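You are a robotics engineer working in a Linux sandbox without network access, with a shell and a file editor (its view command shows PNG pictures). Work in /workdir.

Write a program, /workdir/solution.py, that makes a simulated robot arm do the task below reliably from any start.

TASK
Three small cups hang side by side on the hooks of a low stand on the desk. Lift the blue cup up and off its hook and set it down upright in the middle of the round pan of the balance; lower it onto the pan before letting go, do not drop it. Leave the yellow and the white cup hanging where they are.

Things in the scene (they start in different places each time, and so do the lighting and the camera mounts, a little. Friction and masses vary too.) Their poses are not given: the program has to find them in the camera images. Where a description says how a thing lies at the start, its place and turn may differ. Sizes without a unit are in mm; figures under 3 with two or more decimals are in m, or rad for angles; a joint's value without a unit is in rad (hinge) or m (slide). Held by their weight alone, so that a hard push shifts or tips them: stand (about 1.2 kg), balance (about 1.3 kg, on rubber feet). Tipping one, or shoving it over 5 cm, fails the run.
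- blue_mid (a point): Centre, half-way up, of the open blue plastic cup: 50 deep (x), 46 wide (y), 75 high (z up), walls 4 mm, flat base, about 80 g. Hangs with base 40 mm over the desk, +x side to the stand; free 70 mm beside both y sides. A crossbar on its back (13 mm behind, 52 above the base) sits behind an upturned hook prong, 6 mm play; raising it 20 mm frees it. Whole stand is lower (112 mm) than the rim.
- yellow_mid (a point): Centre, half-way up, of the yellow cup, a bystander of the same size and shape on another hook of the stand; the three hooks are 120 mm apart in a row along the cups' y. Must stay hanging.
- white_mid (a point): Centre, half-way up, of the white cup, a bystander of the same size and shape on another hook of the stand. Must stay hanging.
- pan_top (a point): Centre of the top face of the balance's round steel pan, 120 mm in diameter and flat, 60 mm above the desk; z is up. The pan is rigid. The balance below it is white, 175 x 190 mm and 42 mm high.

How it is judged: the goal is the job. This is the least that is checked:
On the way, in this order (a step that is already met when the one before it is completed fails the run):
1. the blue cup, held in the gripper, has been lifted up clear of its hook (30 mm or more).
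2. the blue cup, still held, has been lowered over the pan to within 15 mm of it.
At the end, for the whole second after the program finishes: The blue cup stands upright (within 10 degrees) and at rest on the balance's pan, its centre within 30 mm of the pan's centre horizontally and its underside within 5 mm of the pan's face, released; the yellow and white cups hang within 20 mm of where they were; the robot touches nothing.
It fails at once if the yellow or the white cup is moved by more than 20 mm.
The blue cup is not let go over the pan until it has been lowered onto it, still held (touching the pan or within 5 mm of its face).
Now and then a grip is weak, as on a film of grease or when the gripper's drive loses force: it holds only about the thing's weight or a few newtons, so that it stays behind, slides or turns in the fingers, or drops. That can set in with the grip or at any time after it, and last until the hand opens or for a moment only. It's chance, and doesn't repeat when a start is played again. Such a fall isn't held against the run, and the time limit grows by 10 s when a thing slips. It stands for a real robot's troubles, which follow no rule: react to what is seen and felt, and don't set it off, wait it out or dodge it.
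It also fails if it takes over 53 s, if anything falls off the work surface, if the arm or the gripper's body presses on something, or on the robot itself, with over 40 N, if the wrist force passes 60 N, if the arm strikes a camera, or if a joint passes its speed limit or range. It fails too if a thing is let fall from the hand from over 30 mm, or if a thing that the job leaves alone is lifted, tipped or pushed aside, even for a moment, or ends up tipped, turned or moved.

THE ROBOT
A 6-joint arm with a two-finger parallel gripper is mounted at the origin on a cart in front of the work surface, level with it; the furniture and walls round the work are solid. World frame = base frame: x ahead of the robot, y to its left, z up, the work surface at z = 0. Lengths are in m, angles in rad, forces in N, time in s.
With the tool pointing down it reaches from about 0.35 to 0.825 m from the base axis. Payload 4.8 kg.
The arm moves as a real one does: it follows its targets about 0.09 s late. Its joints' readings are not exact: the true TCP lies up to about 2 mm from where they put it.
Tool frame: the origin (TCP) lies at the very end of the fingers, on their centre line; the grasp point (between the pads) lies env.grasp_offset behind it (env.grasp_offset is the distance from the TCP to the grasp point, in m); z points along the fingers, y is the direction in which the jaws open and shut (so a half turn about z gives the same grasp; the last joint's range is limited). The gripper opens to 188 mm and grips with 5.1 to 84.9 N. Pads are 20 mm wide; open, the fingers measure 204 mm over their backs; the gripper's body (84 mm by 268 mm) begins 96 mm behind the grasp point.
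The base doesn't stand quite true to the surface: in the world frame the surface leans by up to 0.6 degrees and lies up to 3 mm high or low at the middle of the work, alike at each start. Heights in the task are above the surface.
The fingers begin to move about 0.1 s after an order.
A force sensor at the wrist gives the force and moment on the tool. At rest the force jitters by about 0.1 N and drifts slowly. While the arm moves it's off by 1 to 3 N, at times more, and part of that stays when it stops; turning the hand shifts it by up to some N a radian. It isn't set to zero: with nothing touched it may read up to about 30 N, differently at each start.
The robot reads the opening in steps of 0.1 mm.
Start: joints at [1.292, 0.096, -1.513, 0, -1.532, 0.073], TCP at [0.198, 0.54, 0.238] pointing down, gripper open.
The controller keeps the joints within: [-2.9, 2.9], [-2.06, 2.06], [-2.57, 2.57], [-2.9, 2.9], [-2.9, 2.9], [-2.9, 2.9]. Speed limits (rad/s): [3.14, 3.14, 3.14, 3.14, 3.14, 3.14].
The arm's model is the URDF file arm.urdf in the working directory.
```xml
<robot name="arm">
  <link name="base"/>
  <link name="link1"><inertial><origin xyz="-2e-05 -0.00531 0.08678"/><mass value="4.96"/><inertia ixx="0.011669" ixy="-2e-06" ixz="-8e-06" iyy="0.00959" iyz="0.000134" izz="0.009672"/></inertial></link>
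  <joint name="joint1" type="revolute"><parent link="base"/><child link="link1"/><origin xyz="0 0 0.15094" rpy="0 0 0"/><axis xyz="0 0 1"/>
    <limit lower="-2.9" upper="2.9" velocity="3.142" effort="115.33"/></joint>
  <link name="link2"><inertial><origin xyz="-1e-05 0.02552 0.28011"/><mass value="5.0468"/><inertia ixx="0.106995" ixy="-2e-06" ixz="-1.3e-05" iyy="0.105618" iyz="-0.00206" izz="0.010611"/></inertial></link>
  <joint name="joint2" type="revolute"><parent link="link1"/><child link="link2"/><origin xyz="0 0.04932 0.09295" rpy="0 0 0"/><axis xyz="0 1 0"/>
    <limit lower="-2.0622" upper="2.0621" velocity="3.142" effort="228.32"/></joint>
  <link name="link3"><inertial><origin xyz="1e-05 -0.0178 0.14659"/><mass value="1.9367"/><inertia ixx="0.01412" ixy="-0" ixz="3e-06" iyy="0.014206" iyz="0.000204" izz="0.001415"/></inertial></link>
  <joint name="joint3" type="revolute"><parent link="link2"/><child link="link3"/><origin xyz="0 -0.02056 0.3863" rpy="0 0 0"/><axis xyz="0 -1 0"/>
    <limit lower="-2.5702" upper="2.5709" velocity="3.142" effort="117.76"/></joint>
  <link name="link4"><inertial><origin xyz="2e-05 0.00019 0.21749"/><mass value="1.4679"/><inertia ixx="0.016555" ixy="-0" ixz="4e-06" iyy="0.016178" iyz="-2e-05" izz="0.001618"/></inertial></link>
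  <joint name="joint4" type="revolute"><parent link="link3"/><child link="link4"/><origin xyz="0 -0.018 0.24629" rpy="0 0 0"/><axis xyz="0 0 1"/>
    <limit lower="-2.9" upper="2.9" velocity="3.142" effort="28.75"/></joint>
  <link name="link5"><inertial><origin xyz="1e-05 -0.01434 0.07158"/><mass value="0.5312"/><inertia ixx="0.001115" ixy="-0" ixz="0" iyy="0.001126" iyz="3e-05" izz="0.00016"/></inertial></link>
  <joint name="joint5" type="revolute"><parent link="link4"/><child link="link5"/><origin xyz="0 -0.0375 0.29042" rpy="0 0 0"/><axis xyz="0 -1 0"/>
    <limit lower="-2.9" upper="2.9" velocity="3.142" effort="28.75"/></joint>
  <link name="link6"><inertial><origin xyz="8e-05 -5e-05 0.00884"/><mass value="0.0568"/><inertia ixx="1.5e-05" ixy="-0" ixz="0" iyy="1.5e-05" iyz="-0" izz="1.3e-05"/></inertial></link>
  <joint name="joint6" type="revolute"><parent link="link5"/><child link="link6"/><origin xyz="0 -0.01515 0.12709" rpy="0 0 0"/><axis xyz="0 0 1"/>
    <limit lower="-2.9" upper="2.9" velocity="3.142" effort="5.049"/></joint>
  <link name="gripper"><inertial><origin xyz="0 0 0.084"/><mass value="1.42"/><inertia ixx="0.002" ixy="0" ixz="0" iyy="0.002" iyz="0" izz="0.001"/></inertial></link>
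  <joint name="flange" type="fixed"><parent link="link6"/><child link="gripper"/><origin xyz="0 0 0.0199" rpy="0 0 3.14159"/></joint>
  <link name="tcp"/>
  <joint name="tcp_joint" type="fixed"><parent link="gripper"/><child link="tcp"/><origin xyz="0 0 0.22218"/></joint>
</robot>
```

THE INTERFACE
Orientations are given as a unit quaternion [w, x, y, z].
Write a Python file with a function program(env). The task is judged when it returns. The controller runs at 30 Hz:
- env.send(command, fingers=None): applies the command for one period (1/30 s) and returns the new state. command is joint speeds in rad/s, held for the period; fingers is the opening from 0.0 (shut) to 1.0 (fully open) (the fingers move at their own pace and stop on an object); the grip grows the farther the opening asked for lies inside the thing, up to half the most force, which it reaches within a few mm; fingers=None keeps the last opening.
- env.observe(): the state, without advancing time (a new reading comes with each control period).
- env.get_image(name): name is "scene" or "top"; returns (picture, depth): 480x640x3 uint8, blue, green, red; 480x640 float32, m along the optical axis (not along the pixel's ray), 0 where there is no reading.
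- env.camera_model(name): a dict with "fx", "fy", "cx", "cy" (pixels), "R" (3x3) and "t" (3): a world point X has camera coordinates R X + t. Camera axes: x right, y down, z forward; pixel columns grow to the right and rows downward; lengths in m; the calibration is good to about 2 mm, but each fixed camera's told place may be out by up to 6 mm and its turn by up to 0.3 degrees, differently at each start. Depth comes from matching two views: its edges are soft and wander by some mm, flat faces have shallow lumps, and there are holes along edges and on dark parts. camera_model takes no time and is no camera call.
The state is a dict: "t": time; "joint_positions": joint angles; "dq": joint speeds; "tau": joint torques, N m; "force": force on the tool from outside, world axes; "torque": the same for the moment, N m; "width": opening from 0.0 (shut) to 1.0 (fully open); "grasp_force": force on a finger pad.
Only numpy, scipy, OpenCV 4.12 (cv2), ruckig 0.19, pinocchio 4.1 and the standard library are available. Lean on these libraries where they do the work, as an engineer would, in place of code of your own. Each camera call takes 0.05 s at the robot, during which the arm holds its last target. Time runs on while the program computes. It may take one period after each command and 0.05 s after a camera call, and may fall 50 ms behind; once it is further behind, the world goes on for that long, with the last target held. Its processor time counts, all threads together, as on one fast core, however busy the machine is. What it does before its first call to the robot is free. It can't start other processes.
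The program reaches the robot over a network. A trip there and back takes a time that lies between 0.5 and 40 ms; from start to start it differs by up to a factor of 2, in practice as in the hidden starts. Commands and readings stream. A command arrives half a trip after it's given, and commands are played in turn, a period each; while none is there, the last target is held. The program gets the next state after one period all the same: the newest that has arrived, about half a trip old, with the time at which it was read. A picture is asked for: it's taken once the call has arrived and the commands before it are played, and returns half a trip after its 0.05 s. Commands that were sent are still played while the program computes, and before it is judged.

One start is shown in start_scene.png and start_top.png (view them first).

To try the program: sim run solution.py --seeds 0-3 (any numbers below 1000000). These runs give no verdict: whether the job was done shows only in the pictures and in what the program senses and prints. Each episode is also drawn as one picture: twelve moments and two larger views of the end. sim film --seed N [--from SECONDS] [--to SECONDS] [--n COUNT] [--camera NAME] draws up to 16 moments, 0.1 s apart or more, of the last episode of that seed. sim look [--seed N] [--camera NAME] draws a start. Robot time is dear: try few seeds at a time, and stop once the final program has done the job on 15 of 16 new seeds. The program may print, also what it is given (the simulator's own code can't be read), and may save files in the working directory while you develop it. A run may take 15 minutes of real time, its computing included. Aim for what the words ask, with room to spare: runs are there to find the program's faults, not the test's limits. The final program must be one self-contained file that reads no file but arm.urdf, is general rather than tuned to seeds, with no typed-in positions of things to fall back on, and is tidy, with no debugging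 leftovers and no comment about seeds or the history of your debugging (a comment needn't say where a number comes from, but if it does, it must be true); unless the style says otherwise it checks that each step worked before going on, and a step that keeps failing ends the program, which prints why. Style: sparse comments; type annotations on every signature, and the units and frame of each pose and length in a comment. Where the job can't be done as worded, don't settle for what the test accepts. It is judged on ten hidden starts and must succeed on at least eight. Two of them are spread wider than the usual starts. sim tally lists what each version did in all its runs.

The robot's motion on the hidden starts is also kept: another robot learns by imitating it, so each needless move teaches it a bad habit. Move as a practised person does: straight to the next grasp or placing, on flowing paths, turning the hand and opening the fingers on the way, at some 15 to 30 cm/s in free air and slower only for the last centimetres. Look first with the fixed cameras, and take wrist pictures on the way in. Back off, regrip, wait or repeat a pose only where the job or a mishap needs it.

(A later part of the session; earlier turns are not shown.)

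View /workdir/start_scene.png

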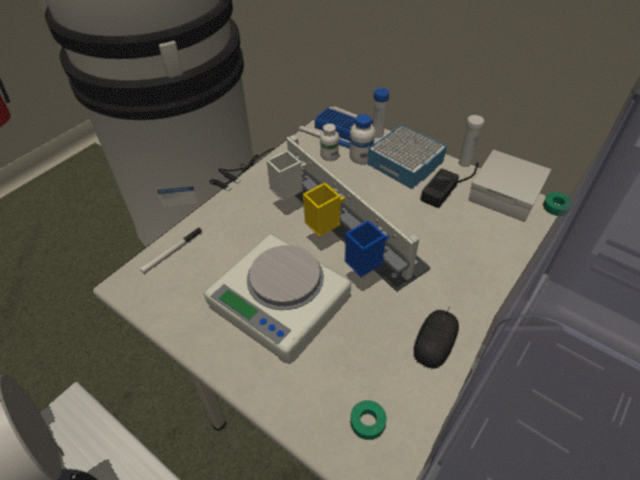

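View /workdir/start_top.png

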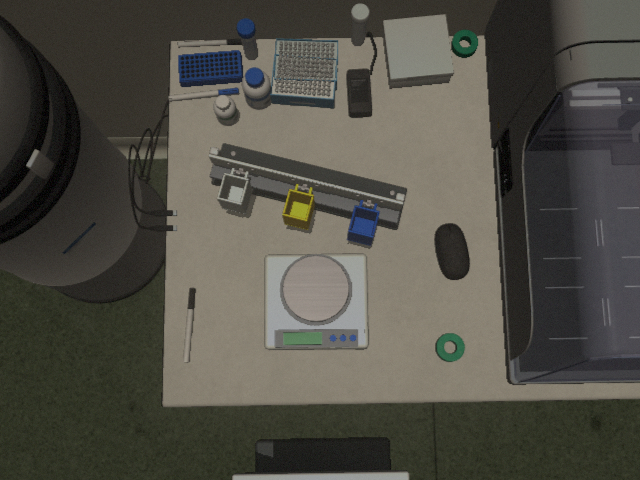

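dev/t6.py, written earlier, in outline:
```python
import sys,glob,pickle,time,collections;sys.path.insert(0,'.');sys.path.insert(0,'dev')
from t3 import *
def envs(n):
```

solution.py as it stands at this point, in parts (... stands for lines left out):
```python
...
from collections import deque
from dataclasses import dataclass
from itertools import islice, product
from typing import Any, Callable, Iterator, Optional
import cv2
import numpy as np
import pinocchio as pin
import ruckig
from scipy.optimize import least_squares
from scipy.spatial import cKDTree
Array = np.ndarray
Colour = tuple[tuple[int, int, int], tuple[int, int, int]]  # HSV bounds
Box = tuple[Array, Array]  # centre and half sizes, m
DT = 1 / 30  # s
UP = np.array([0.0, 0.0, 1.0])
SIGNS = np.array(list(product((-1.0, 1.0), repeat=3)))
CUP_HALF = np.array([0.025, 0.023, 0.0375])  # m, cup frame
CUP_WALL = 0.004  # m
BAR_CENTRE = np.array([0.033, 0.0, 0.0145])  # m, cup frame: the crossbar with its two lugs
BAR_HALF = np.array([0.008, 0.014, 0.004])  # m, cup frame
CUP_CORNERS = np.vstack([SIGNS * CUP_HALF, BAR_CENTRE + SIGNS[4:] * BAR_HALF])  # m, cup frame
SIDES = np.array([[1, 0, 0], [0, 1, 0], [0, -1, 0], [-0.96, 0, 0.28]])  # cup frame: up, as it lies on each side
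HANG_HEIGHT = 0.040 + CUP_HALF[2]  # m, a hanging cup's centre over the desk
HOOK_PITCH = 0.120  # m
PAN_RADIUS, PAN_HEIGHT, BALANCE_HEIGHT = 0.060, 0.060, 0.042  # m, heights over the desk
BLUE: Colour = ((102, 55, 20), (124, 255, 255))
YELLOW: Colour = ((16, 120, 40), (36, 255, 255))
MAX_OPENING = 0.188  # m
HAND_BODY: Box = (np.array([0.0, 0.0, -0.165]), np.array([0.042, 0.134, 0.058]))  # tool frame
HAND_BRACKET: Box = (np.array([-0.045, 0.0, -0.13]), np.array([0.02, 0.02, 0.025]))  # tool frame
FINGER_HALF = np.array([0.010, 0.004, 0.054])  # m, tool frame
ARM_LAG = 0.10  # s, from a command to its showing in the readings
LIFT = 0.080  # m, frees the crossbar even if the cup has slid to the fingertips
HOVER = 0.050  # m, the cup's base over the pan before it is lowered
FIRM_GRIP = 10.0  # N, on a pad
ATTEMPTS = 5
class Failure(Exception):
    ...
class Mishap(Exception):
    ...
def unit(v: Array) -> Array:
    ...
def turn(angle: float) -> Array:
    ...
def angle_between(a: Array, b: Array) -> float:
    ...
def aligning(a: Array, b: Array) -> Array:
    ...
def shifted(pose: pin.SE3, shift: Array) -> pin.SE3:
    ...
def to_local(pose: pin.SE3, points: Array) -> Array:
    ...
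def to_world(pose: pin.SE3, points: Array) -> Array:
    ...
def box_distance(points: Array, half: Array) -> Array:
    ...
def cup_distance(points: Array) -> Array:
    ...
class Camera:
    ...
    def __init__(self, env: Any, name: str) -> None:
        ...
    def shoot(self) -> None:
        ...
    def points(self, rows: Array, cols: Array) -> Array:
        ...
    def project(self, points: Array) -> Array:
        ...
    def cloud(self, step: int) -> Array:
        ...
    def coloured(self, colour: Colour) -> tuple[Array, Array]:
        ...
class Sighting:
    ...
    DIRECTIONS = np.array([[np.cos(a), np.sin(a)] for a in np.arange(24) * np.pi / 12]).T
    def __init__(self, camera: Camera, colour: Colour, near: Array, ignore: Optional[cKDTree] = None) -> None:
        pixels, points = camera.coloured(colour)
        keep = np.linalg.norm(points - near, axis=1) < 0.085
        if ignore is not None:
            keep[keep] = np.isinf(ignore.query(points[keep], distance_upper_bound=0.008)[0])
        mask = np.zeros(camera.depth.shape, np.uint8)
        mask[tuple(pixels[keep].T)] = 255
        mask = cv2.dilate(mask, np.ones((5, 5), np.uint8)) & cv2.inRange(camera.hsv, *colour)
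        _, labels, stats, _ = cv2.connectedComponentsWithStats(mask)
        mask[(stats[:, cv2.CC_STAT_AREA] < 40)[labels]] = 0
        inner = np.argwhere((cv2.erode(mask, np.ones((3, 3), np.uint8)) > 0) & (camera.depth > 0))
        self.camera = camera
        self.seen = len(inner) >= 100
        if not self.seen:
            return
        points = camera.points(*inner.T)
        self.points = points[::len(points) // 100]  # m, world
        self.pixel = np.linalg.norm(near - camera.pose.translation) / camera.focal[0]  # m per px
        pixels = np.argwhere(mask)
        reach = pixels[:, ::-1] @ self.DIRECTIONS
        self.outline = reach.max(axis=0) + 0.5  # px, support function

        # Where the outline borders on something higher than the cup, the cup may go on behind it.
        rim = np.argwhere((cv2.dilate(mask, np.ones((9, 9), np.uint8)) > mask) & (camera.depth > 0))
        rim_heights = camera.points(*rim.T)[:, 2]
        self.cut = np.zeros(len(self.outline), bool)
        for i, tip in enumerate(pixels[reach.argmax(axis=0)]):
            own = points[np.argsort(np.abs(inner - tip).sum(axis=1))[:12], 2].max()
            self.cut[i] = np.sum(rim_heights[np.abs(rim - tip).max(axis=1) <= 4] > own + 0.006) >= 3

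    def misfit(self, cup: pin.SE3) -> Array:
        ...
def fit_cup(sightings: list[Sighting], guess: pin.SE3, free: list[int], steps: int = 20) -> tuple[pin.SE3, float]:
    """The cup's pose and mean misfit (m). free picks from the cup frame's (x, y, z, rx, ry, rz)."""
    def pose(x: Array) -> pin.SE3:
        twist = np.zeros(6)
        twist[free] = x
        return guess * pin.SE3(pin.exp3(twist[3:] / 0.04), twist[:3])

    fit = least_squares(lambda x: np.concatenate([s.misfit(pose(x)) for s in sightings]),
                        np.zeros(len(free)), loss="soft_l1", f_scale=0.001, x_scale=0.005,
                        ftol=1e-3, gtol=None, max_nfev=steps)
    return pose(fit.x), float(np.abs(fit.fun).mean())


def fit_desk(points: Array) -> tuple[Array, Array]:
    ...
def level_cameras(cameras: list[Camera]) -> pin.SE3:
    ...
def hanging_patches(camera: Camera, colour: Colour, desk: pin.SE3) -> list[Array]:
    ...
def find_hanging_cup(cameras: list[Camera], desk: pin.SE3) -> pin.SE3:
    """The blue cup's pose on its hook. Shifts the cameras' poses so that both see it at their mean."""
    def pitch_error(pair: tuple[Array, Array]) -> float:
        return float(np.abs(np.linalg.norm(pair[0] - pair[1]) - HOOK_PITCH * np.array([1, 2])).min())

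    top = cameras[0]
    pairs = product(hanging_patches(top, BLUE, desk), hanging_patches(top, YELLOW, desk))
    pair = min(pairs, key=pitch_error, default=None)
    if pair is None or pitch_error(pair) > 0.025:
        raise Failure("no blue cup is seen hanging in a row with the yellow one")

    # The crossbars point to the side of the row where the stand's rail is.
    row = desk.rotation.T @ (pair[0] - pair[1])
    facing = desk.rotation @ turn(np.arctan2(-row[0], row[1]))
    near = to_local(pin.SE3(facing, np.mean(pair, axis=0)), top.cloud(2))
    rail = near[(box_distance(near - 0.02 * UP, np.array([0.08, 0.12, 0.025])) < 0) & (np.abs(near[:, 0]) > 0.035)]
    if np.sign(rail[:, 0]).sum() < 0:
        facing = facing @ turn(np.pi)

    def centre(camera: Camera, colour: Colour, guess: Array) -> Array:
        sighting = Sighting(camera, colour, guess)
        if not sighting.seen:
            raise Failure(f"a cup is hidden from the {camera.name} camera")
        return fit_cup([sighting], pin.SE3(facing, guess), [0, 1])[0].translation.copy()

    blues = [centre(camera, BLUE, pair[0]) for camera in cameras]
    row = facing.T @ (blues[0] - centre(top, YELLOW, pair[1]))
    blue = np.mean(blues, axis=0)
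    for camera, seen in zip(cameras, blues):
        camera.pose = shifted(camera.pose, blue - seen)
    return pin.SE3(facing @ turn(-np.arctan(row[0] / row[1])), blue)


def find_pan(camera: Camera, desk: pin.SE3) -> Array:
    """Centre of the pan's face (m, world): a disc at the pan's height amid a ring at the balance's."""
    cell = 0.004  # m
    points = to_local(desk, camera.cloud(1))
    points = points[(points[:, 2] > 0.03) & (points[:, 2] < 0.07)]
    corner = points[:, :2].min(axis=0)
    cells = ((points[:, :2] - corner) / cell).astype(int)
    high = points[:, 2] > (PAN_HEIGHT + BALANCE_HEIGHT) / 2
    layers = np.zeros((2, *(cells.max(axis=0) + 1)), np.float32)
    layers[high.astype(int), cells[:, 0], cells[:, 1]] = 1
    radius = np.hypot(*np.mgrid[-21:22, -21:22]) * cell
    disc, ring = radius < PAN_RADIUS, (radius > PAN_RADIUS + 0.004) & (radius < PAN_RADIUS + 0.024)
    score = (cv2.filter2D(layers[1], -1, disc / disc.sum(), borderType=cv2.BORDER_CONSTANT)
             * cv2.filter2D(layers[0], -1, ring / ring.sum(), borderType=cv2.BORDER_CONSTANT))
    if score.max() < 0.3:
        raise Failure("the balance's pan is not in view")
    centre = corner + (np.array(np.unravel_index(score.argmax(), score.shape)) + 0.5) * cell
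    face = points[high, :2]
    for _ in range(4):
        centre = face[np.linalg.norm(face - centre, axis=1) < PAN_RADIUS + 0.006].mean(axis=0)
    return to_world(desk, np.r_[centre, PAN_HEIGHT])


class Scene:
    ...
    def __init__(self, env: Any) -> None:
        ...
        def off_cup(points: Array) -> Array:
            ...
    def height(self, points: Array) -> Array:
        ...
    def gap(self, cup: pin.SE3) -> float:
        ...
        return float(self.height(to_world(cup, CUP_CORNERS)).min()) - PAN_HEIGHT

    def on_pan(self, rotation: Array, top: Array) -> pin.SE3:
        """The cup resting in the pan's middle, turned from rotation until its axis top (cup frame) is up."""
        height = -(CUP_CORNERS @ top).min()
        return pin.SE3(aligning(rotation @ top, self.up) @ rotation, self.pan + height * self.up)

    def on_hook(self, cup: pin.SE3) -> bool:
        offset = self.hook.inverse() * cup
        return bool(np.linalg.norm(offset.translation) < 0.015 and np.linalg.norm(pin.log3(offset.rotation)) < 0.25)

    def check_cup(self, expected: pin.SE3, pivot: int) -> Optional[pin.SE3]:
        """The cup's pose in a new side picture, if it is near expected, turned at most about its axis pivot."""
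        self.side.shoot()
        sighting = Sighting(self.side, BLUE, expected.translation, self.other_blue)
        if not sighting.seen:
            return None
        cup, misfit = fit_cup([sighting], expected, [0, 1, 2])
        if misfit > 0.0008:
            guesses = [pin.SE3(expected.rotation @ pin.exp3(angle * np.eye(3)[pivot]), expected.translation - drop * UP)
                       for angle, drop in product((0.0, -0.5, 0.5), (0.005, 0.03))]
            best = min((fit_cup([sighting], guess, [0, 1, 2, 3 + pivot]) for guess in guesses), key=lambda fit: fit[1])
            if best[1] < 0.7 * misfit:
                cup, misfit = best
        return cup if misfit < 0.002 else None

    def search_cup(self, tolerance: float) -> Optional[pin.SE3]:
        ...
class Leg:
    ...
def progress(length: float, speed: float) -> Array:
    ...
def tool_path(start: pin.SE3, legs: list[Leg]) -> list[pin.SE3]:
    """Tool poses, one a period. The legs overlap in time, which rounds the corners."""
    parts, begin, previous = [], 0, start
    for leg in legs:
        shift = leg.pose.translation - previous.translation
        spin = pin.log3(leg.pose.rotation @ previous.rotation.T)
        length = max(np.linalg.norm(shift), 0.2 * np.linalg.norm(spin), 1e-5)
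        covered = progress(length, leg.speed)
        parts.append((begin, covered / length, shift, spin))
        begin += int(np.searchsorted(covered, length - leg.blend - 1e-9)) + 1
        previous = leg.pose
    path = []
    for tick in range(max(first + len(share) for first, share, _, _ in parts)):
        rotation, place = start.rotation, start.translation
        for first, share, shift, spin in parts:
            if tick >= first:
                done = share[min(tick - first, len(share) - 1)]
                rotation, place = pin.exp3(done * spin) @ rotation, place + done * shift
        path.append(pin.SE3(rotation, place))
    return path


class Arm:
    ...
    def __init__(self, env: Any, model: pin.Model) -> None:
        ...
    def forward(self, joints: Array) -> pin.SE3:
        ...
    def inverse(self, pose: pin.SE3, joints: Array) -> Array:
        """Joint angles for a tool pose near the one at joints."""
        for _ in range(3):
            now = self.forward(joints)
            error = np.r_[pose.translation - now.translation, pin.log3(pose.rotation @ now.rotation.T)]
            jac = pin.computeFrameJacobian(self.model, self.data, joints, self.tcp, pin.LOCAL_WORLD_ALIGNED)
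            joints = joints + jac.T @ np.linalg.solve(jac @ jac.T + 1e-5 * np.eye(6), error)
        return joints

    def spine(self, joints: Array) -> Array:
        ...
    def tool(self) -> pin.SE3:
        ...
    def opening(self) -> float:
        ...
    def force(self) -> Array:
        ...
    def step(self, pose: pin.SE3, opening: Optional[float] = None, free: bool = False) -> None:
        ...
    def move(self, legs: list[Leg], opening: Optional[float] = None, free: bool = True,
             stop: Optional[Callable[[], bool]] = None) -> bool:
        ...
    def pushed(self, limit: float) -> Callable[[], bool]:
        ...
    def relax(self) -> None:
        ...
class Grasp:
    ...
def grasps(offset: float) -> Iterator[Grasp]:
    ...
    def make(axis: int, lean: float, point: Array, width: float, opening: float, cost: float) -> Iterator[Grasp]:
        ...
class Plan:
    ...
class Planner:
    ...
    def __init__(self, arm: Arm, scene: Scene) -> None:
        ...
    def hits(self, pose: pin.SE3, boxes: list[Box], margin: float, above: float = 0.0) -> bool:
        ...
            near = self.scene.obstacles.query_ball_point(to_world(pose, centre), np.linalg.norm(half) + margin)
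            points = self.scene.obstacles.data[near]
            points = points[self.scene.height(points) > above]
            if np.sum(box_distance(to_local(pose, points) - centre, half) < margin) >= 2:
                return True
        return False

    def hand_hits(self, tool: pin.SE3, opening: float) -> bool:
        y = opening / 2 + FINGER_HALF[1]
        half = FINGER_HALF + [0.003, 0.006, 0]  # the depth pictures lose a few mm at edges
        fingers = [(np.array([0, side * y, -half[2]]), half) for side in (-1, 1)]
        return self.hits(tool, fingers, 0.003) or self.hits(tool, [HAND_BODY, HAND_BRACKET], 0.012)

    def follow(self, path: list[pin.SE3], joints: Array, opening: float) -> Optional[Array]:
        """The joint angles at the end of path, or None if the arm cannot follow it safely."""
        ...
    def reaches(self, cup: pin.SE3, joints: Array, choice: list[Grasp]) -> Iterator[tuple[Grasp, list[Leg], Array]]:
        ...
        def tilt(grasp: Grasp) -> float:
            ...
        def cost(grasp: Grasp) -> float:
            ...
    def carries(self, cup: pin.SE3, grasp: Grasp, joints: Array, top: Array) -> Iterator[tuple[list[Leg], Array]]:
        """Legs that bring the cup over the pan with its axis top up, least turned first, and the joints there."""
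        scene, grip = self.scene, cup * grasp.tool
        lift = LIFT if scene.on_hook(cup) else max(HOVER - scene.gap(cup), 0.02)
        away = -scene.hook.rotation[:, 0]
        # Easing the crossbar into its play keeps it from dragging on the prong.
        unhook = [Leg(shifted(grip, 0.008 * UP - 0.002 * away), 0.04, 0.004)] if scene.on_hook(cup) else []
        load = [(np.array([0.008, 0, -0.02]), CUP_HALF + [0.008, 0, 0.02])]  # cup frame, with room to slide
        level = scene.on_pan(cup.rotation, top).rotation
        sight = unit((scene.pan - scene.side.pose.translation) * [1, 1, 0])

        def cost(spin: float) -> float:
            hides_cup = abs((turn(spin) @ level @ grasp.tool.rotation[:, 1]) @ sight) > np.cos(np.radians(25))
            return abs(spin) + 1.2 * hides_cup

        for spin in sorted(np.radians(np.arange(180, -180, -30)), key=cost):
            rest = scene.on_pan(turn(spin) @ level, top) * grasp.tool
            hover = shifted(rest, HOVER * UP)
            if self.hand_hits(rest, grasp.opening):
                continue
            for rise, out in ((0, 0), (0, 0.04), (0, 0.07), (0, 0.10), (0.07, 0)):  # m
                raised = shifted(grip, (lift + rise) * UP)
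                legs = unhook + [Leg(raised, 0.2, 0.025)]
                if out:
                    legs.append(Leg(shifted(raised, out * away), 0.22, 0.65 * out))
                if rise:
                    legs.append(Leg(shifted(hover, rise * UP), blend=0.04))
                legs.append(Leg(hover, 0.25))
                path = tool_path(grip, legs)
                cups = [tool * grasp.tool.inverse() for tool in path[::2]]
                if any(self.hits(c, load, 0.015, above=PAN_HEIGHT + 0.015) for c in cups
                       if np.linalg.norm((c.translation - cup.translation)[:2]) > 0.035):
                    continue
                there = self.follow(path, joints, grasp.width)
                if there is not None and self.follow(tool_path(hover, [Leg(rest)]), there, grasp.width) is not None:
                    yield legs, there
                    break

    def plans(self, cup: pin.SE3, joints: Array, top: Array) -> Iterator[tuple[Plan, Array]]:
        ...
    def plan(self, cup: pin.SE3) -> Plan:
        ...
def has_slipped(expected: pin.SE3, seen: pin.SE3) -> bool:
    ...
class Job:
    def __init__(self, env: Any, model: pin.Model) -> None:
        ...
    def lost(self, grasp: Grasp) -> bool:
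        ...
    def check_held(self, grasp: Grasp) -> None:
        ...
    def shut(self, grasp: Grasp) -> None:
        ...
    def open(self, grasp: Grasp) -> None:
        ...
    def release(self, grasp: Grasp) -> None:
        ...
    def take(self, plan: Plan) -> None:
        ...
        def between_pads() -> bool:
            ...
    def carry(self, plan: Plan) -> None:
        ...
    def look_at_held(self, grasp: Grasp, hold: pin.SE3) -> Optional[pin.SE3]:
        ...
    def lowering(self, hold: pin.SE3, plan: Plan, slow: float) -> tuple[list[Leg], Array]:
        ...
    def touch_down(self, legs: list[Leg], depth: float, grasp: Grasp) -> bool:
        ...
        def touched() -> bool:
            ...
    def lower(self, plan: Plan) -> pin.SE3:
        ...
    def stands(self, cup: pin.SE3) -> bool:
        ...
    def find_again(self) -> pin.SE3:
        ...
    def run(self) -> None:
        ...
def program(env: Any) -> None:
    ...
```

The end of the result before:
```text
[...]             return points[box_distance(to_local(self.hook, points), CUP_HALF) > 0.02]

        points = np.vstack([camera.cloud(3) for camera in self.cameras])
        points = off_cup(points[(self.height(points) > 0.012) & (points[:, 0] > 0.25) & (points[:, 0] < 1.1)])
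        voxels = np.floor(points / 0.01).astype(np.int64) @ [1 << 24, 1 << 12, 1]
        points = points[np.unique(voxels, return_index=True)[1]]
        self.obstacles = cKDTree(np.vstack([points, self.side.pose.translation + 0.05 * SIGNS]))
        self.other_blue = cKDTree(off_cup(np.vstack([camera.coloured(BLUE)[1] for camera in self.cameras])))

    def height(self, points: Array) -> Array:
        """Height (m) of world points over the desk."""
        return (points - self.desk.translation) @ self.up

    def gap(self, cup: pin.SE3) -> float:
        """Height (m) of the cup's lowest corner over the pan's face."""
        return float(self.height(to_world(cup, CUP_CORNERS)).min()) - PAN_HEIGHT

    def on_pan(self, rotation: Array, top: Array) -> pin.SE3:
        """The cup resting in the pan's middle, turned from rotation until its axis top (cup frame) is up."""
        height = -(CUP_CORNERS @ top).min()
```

```bash
cd /workdir; python3 - <<'E'
s=open('solution.py').read()
s=s.replace("sorted(np.radians(np.arange(180, -180, -30)), key=cost)","sorted(np.radians([*range(180, -180, -30), 15, -15, 45, -45]), key=cost)")
s=s.replace("np.cos(np.radians(25))","np.cos(np.radians(22))")
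s=s.replace('''        rim = np.argwhere((cv2.dilate(mask, np.ones((9, 9), np.uint8)) > mask) & (camera.depth > 0))
        rim_heights = camera.points(*rim.T)[:, 2]''','''        border = np.argwhere((cv2.dilate(mask, np.ones((9, 9), np.uint8)) > mask) & (camera.depth > 0))
        heights = camera.points(*border.T)[:, 2]  # m, world''').replace("rim_heights[np.abs(rim - tip)","heights[np.abs(border - tip)")
s=s.replace('''        """The cup's pose in a new side picture, if''','''        """The cup's pose (m, world) in a new side picture, if''').replace("if it is near expected, turned at most about its axis pivot.","if near expected; it may turn about its axis pivot.")
s=s.replace('''    """The cup's pose and mean misfit (m). free picks''','''    """The cup's pose (m, world) and mean misfit (m). free picks''')
s=s.replace('''"""The blue cup's pose on its hook. Shifts''','''"""The blue cup's pose (m, world) on its hook. Shifts''').replace("Shifts the cameras' poses so that both see it at their mean.","Shifts the cameras' poses so that both see it there.")
s=s.replace('"""Tool poses, one a period.','"""Tool poses (m, world), one a period.').replace('"""Joint angles for a tool pose near','"""Joint angles (rad) for a tool pose (m, world) near')
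s=s.replace('''    def hand_hits(self, tool: pin.SE3, opening: float) -> bool:
''','''    def hand_hits(self, tool: pin.SE3, opening: float) -> bool:
        """Whether the hand at tool (m, world), open by opening (m), is too near anything."""
''')
s=s.replace('''    def on_hook(self, cup: pin.SE3) -> bool:
''','''    def on_hook(self, cup: pin.SE3) -> bool:
        """Whether cup (m, world) hangs as it did at first."""
''')
open('solution.py','w').write(s)
E
awk 'length>120{print FNR": "$0}' solution.py
sed 's/    if score.max() < 0.3:/    print(round(float(score.max()),2),end=" ")\n&/' solution.py > dev/sc.py
OMP_NUM_THREADS=1 python3 - <<'E'
import sys;sys.path[:0]=['dev','.']
from t6 import *
import sc
for e in envs(40): sc.Scene(e)
E
echo; sim run solution.py --seeds 5000-5007 | grep -v drawn
```

```text
0.88 0.88 0.85 0.89 0.89 0.88 0.88 0.89 0.88 0.89 0.91 0.87 0.88 0.89 0.9 0.89 0.88 0.9 0.86 0.89 0.89 
seed 5000: ran (10.42 s, 0.08 s of it while the program computed)
  peaks (forces smoothed over 0.04 s; joint_speed as a share of its limit): {'wrist_N': 7.97, 'joint_speed': 0.2}
  printed:
    done: the blue cup stands on the pan
seed 5001: ran (9.81 s, 0.07 s of it while the program computed)
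  peaks (forces smoothed over 0.04 s; joint_speed as a share of its limit): {'wrist_N': 5.63, 'joint_speed': 0.21}
  printed:
    done: the blue cup stands on the pan
seed 5002: ran (9.85 s, 0.07 s of it while the program computed)
  peaks (forces smoothed over 0.04 s; joint_speed as a share of its limit): {'wrist_N': 5.97, 'joint_speed': 0.24}
  printed:
    done: the blue cup stands on the pan
seed 5003: ran (9.88 s, 0.14 s of it while the program computed)
  peaks (forces smoothed over 0.04 s; joint_speed as a share of its limit): {'wrist_N': 8.24, 'joint_speed': 0.2}
  printed:
    done: the blue cup stands on the pan
seed 5004: ran (9.52 s, 0.05 s of it while the program computed)
  peaks (forces smoothed over 0.04 s; joint_speed as a share of its limit): {'wrist_N': 7.81, 'joint_speed': 0.18}
  printed:
    done: the blue cup stands on the pan
seed 5005: ran (10.37 s, 0.06 s of it while the program computed)
  peaks (forces smoothed over 0.04 s; joint_speed as a share of its limit): {'wrist_N': 7.58, 'joint_speed': 0.19}
  printed:
    done: the blue cup stands on the pan
seed 5006: ran (9.84 s, 0.07 s of it while the program computed)
  peaks (forces smoothed over 0.04 s; joint_speed as a share of its limit): {'wrist_N': 5.51, 'joint_speed': 0.23}
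  printed:
    done: the blue cup stands on the pan
seed 5007: ran (9.72 s, 0.07 s of it while the program computed)
  peaks (forces smoothed over 0.04 s; joint_speed as a share of its limit): {'wrist_N': 6.68, 'joint_speed': 0.18}
  printed:
    done: the blue cup stands on the pan
8 run
```

```bash
cd /workdir; sim run solution.py --seeds 5008-5015 | grep -v drawn; python3 -c "
import cv2,glob,numpy as np
I=[cv2.imread(glob.glob(f'pics/film_*_{s}.png')[0])[760:1080,700:1150] for s in range(5000,5016)]
cv2.imwrite('dev/z.png',np.vstack([np.hstack(I[k*4:k*4+4]) for k in range(4)]))"; sim tally | tail -20
```

View /workdir/dev/z.png

```text
seed 5008: ran (10.63 s, 0.06 s of it while the program computed)
  peaks (forces smoothed over 0.04 s; joint_speed as a share of its limit): {'wrist_N': 6.33, 'joint_speed': 0.29}
  printed:
    done: the blue cup stands on the pan
seed 5009: ran (9.74 s, 0.07 s of it while the program computed)
  peaks (forces smoothed over 0.04 s; joint_speed as a share of its limit): {'wrist_N': 8.39, 'joint_speed': 0.17}
  printed:
    done: the blue cup stands on the pan
seed 5010: ran (9.71 s, 0.07 s of it while the program computed)
  peaks (forces smoothed over 0.04 s; joint_speed as a share of its limit): {'wrist_N': 6.26, 'joint_speed': 0.21}
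  printed:
    done: the blue cup stands on the pan
seed 5011: ran (9.45 s, 0.07 s of it while the program computed)
  peaks (forces smoothed over 0.04 s; joint_speed as a share of its limit): {'wrist_N': 8.61, 'joint_speed': 0.2}
  printed:
    done: the blue cup stands on the pan
seed 5012: ran (9.89 s, 0.05 s of it while the program computed)
  peaks (forces smoothed over 0.04 s; joint_speed as a share of its limit): {'wrist_N': 9.38, 'joint_speed': 0.2}
  printed:
    done: the blue cup stands on the pan
seed 5013: ran (9.83 s, 0.09 s of it while the program computed)
  peaks (forces smoothed over 0.04 s; joint_speed as a share of its limit): {'wrist_N': 6.64, 'joint_speed': 0.18}
  printed:
    done: the blue cup stands on the pan
seed 5014: ran (10.02 s, 0.08 s of it while the program computed)
  peaks (forces smoothed over 0.04 s; joint_speed as a share of its limit): {'wrist_N': 6.31, 'joint_speed': 0.21}
  printed:
    done: the blue cup stands on the pan
seed 5015: ran (10.56 s, 0.08 s of it while the program computed)
  peaks (forces smoothed over 0.04 s; joint_speed as a share of its limit): {'wrist_N': 5.39, 'joint_speed': 0.27}
  printed:
    done: the blue cup stands on the pan
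8 run
versions 1-3: 11 runs
version 4, dev/f.py: 3 runs, on seeds 102-104; peak wrist force 8 N, highest fall 50 mm, largest shift of a thing to be left alone 1 mm
version 5, dev/f.py: 1 runs, on seeds 103; peak wrist force 6 N, highest fall 54 mm, largest shift of a thing to be left alone 1 mm
version 6, dev/f.py: 3 runs, on seeds 112-114; peak wrist force 53 N, highest fall 74 mm, largest shift of a thing to be left alone 2 mm
version 7, dev/f.py: 1 runs, on seeds 120; peak wrist force 7 N, highest fall 0 mm, largest shift of a thing to be left alone 0 mm
version 8, dev/f.py: 1 runs, on seeds 121; peak wrist force 6 N, highest fall 76 mm, largest shift of a thing to be left alone 0 mm
version 9, dev/f.py: 1 runs, on seeds 129; peak wrist force 7 N, highest fall 0 mm, largest shift of a thing to be left alone 5 mm
version 10, dev/f.py: 1 runs, on seeds 123; peak wrist force 7 N, highest fall 0 mm, largest shift of a thing to be left alone 10 mm
version 11, dev/f.py: 1 runs, on seeds 103; peak wrist force 6 N, highest fall 54 mm, largest shift of a thing to be left alone 2 mm
version 12, dev/f.py: 1 runs, on seeds 113; peak wrist force 5 N, highest fall 96 mm, largest shift of a thing to be left alone 2 mm
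version 13, dev/logged.py: 3 runs, on seeds 201,207,228; peak wrist force 9 N, highest fall 0 mm, largest shift of a thing to be left alone 0 mm
version 14, dev/f.py: 1 runs, on seeds 103; peak wrist force 6 N, highest fall 55 mm, largest shift of a thing to be left alone 1 mm
version 15, solution.py as it stands: 16 runs, on seeds 5000-5015; peak wrist force 9 N, highest fall 0 mm, largest shift of a thing to be left alone 4 mm
```

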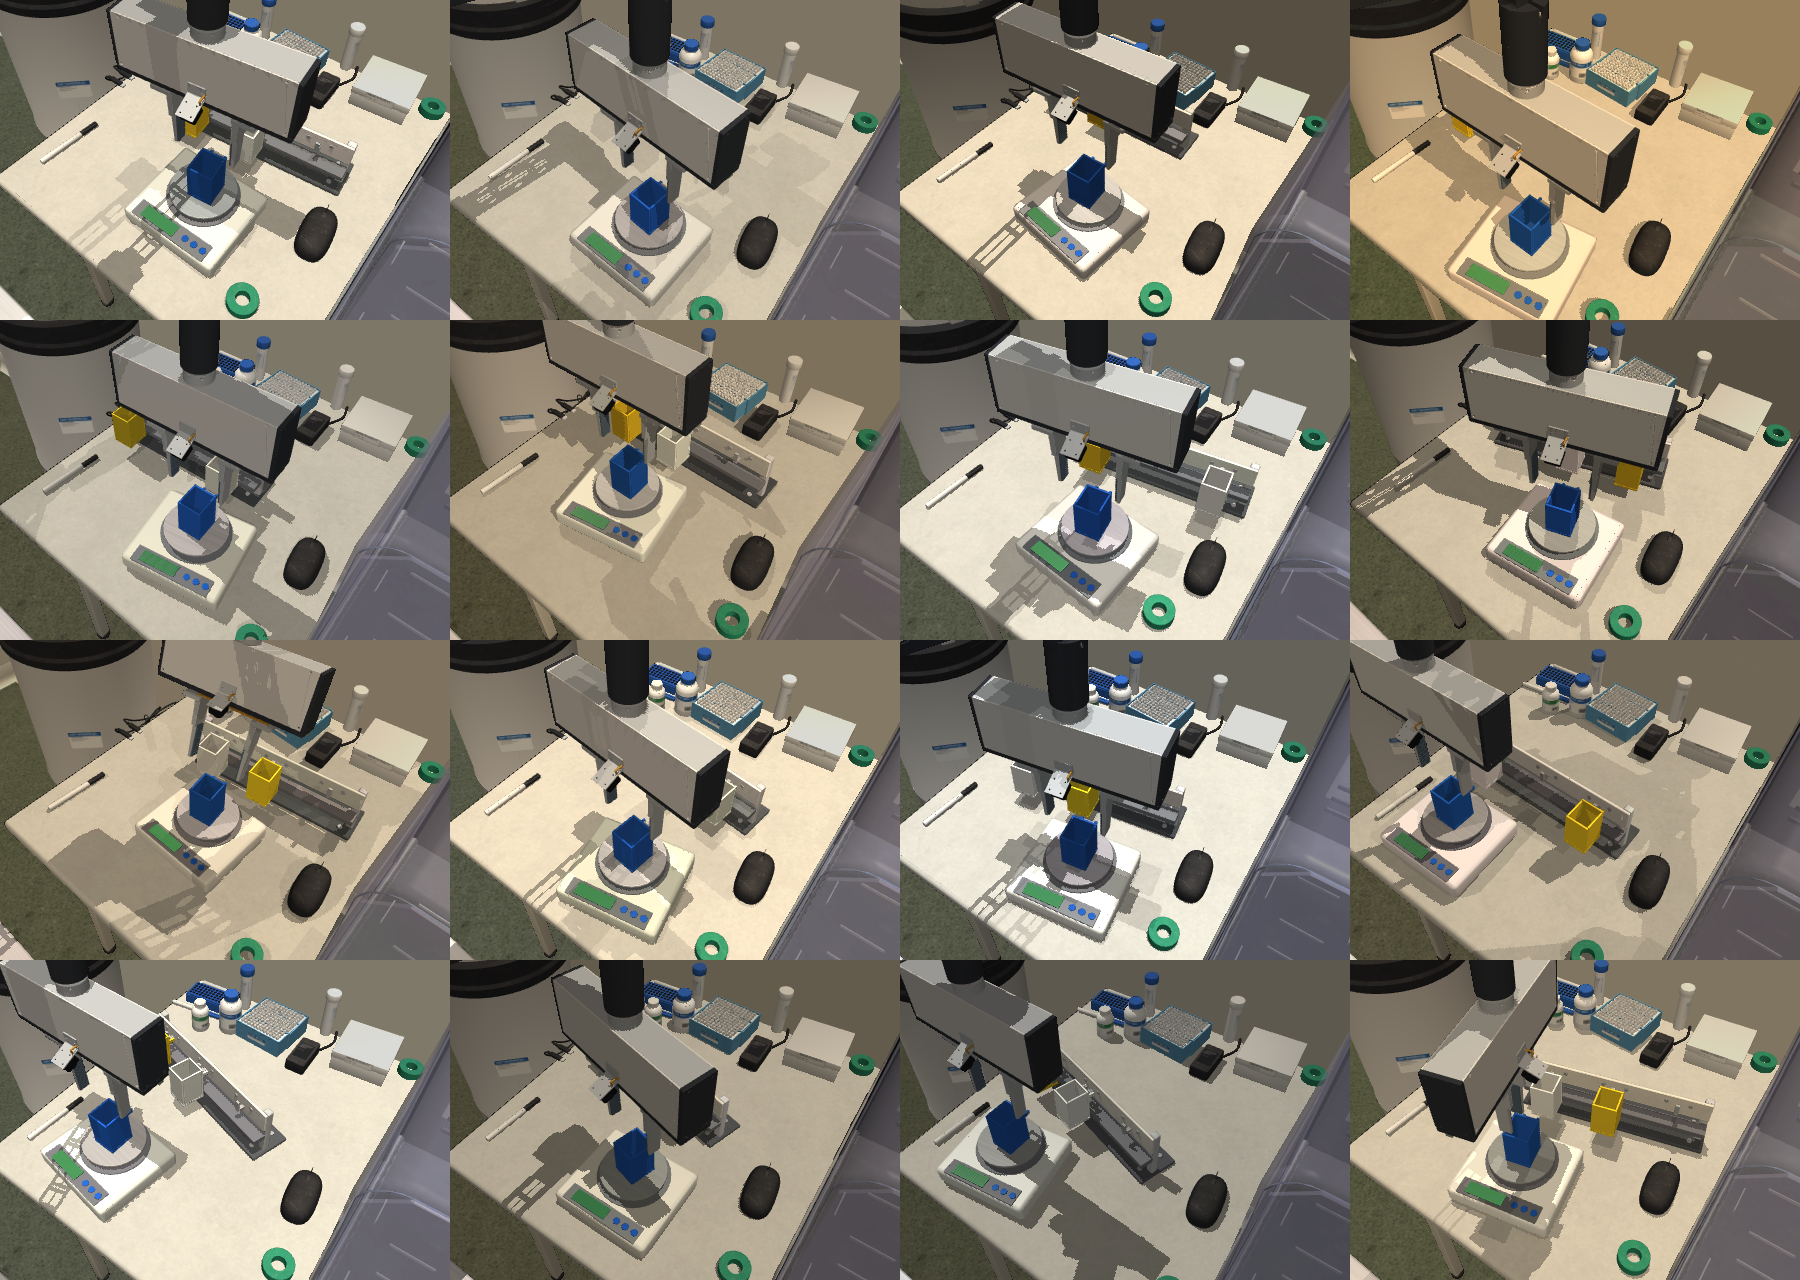

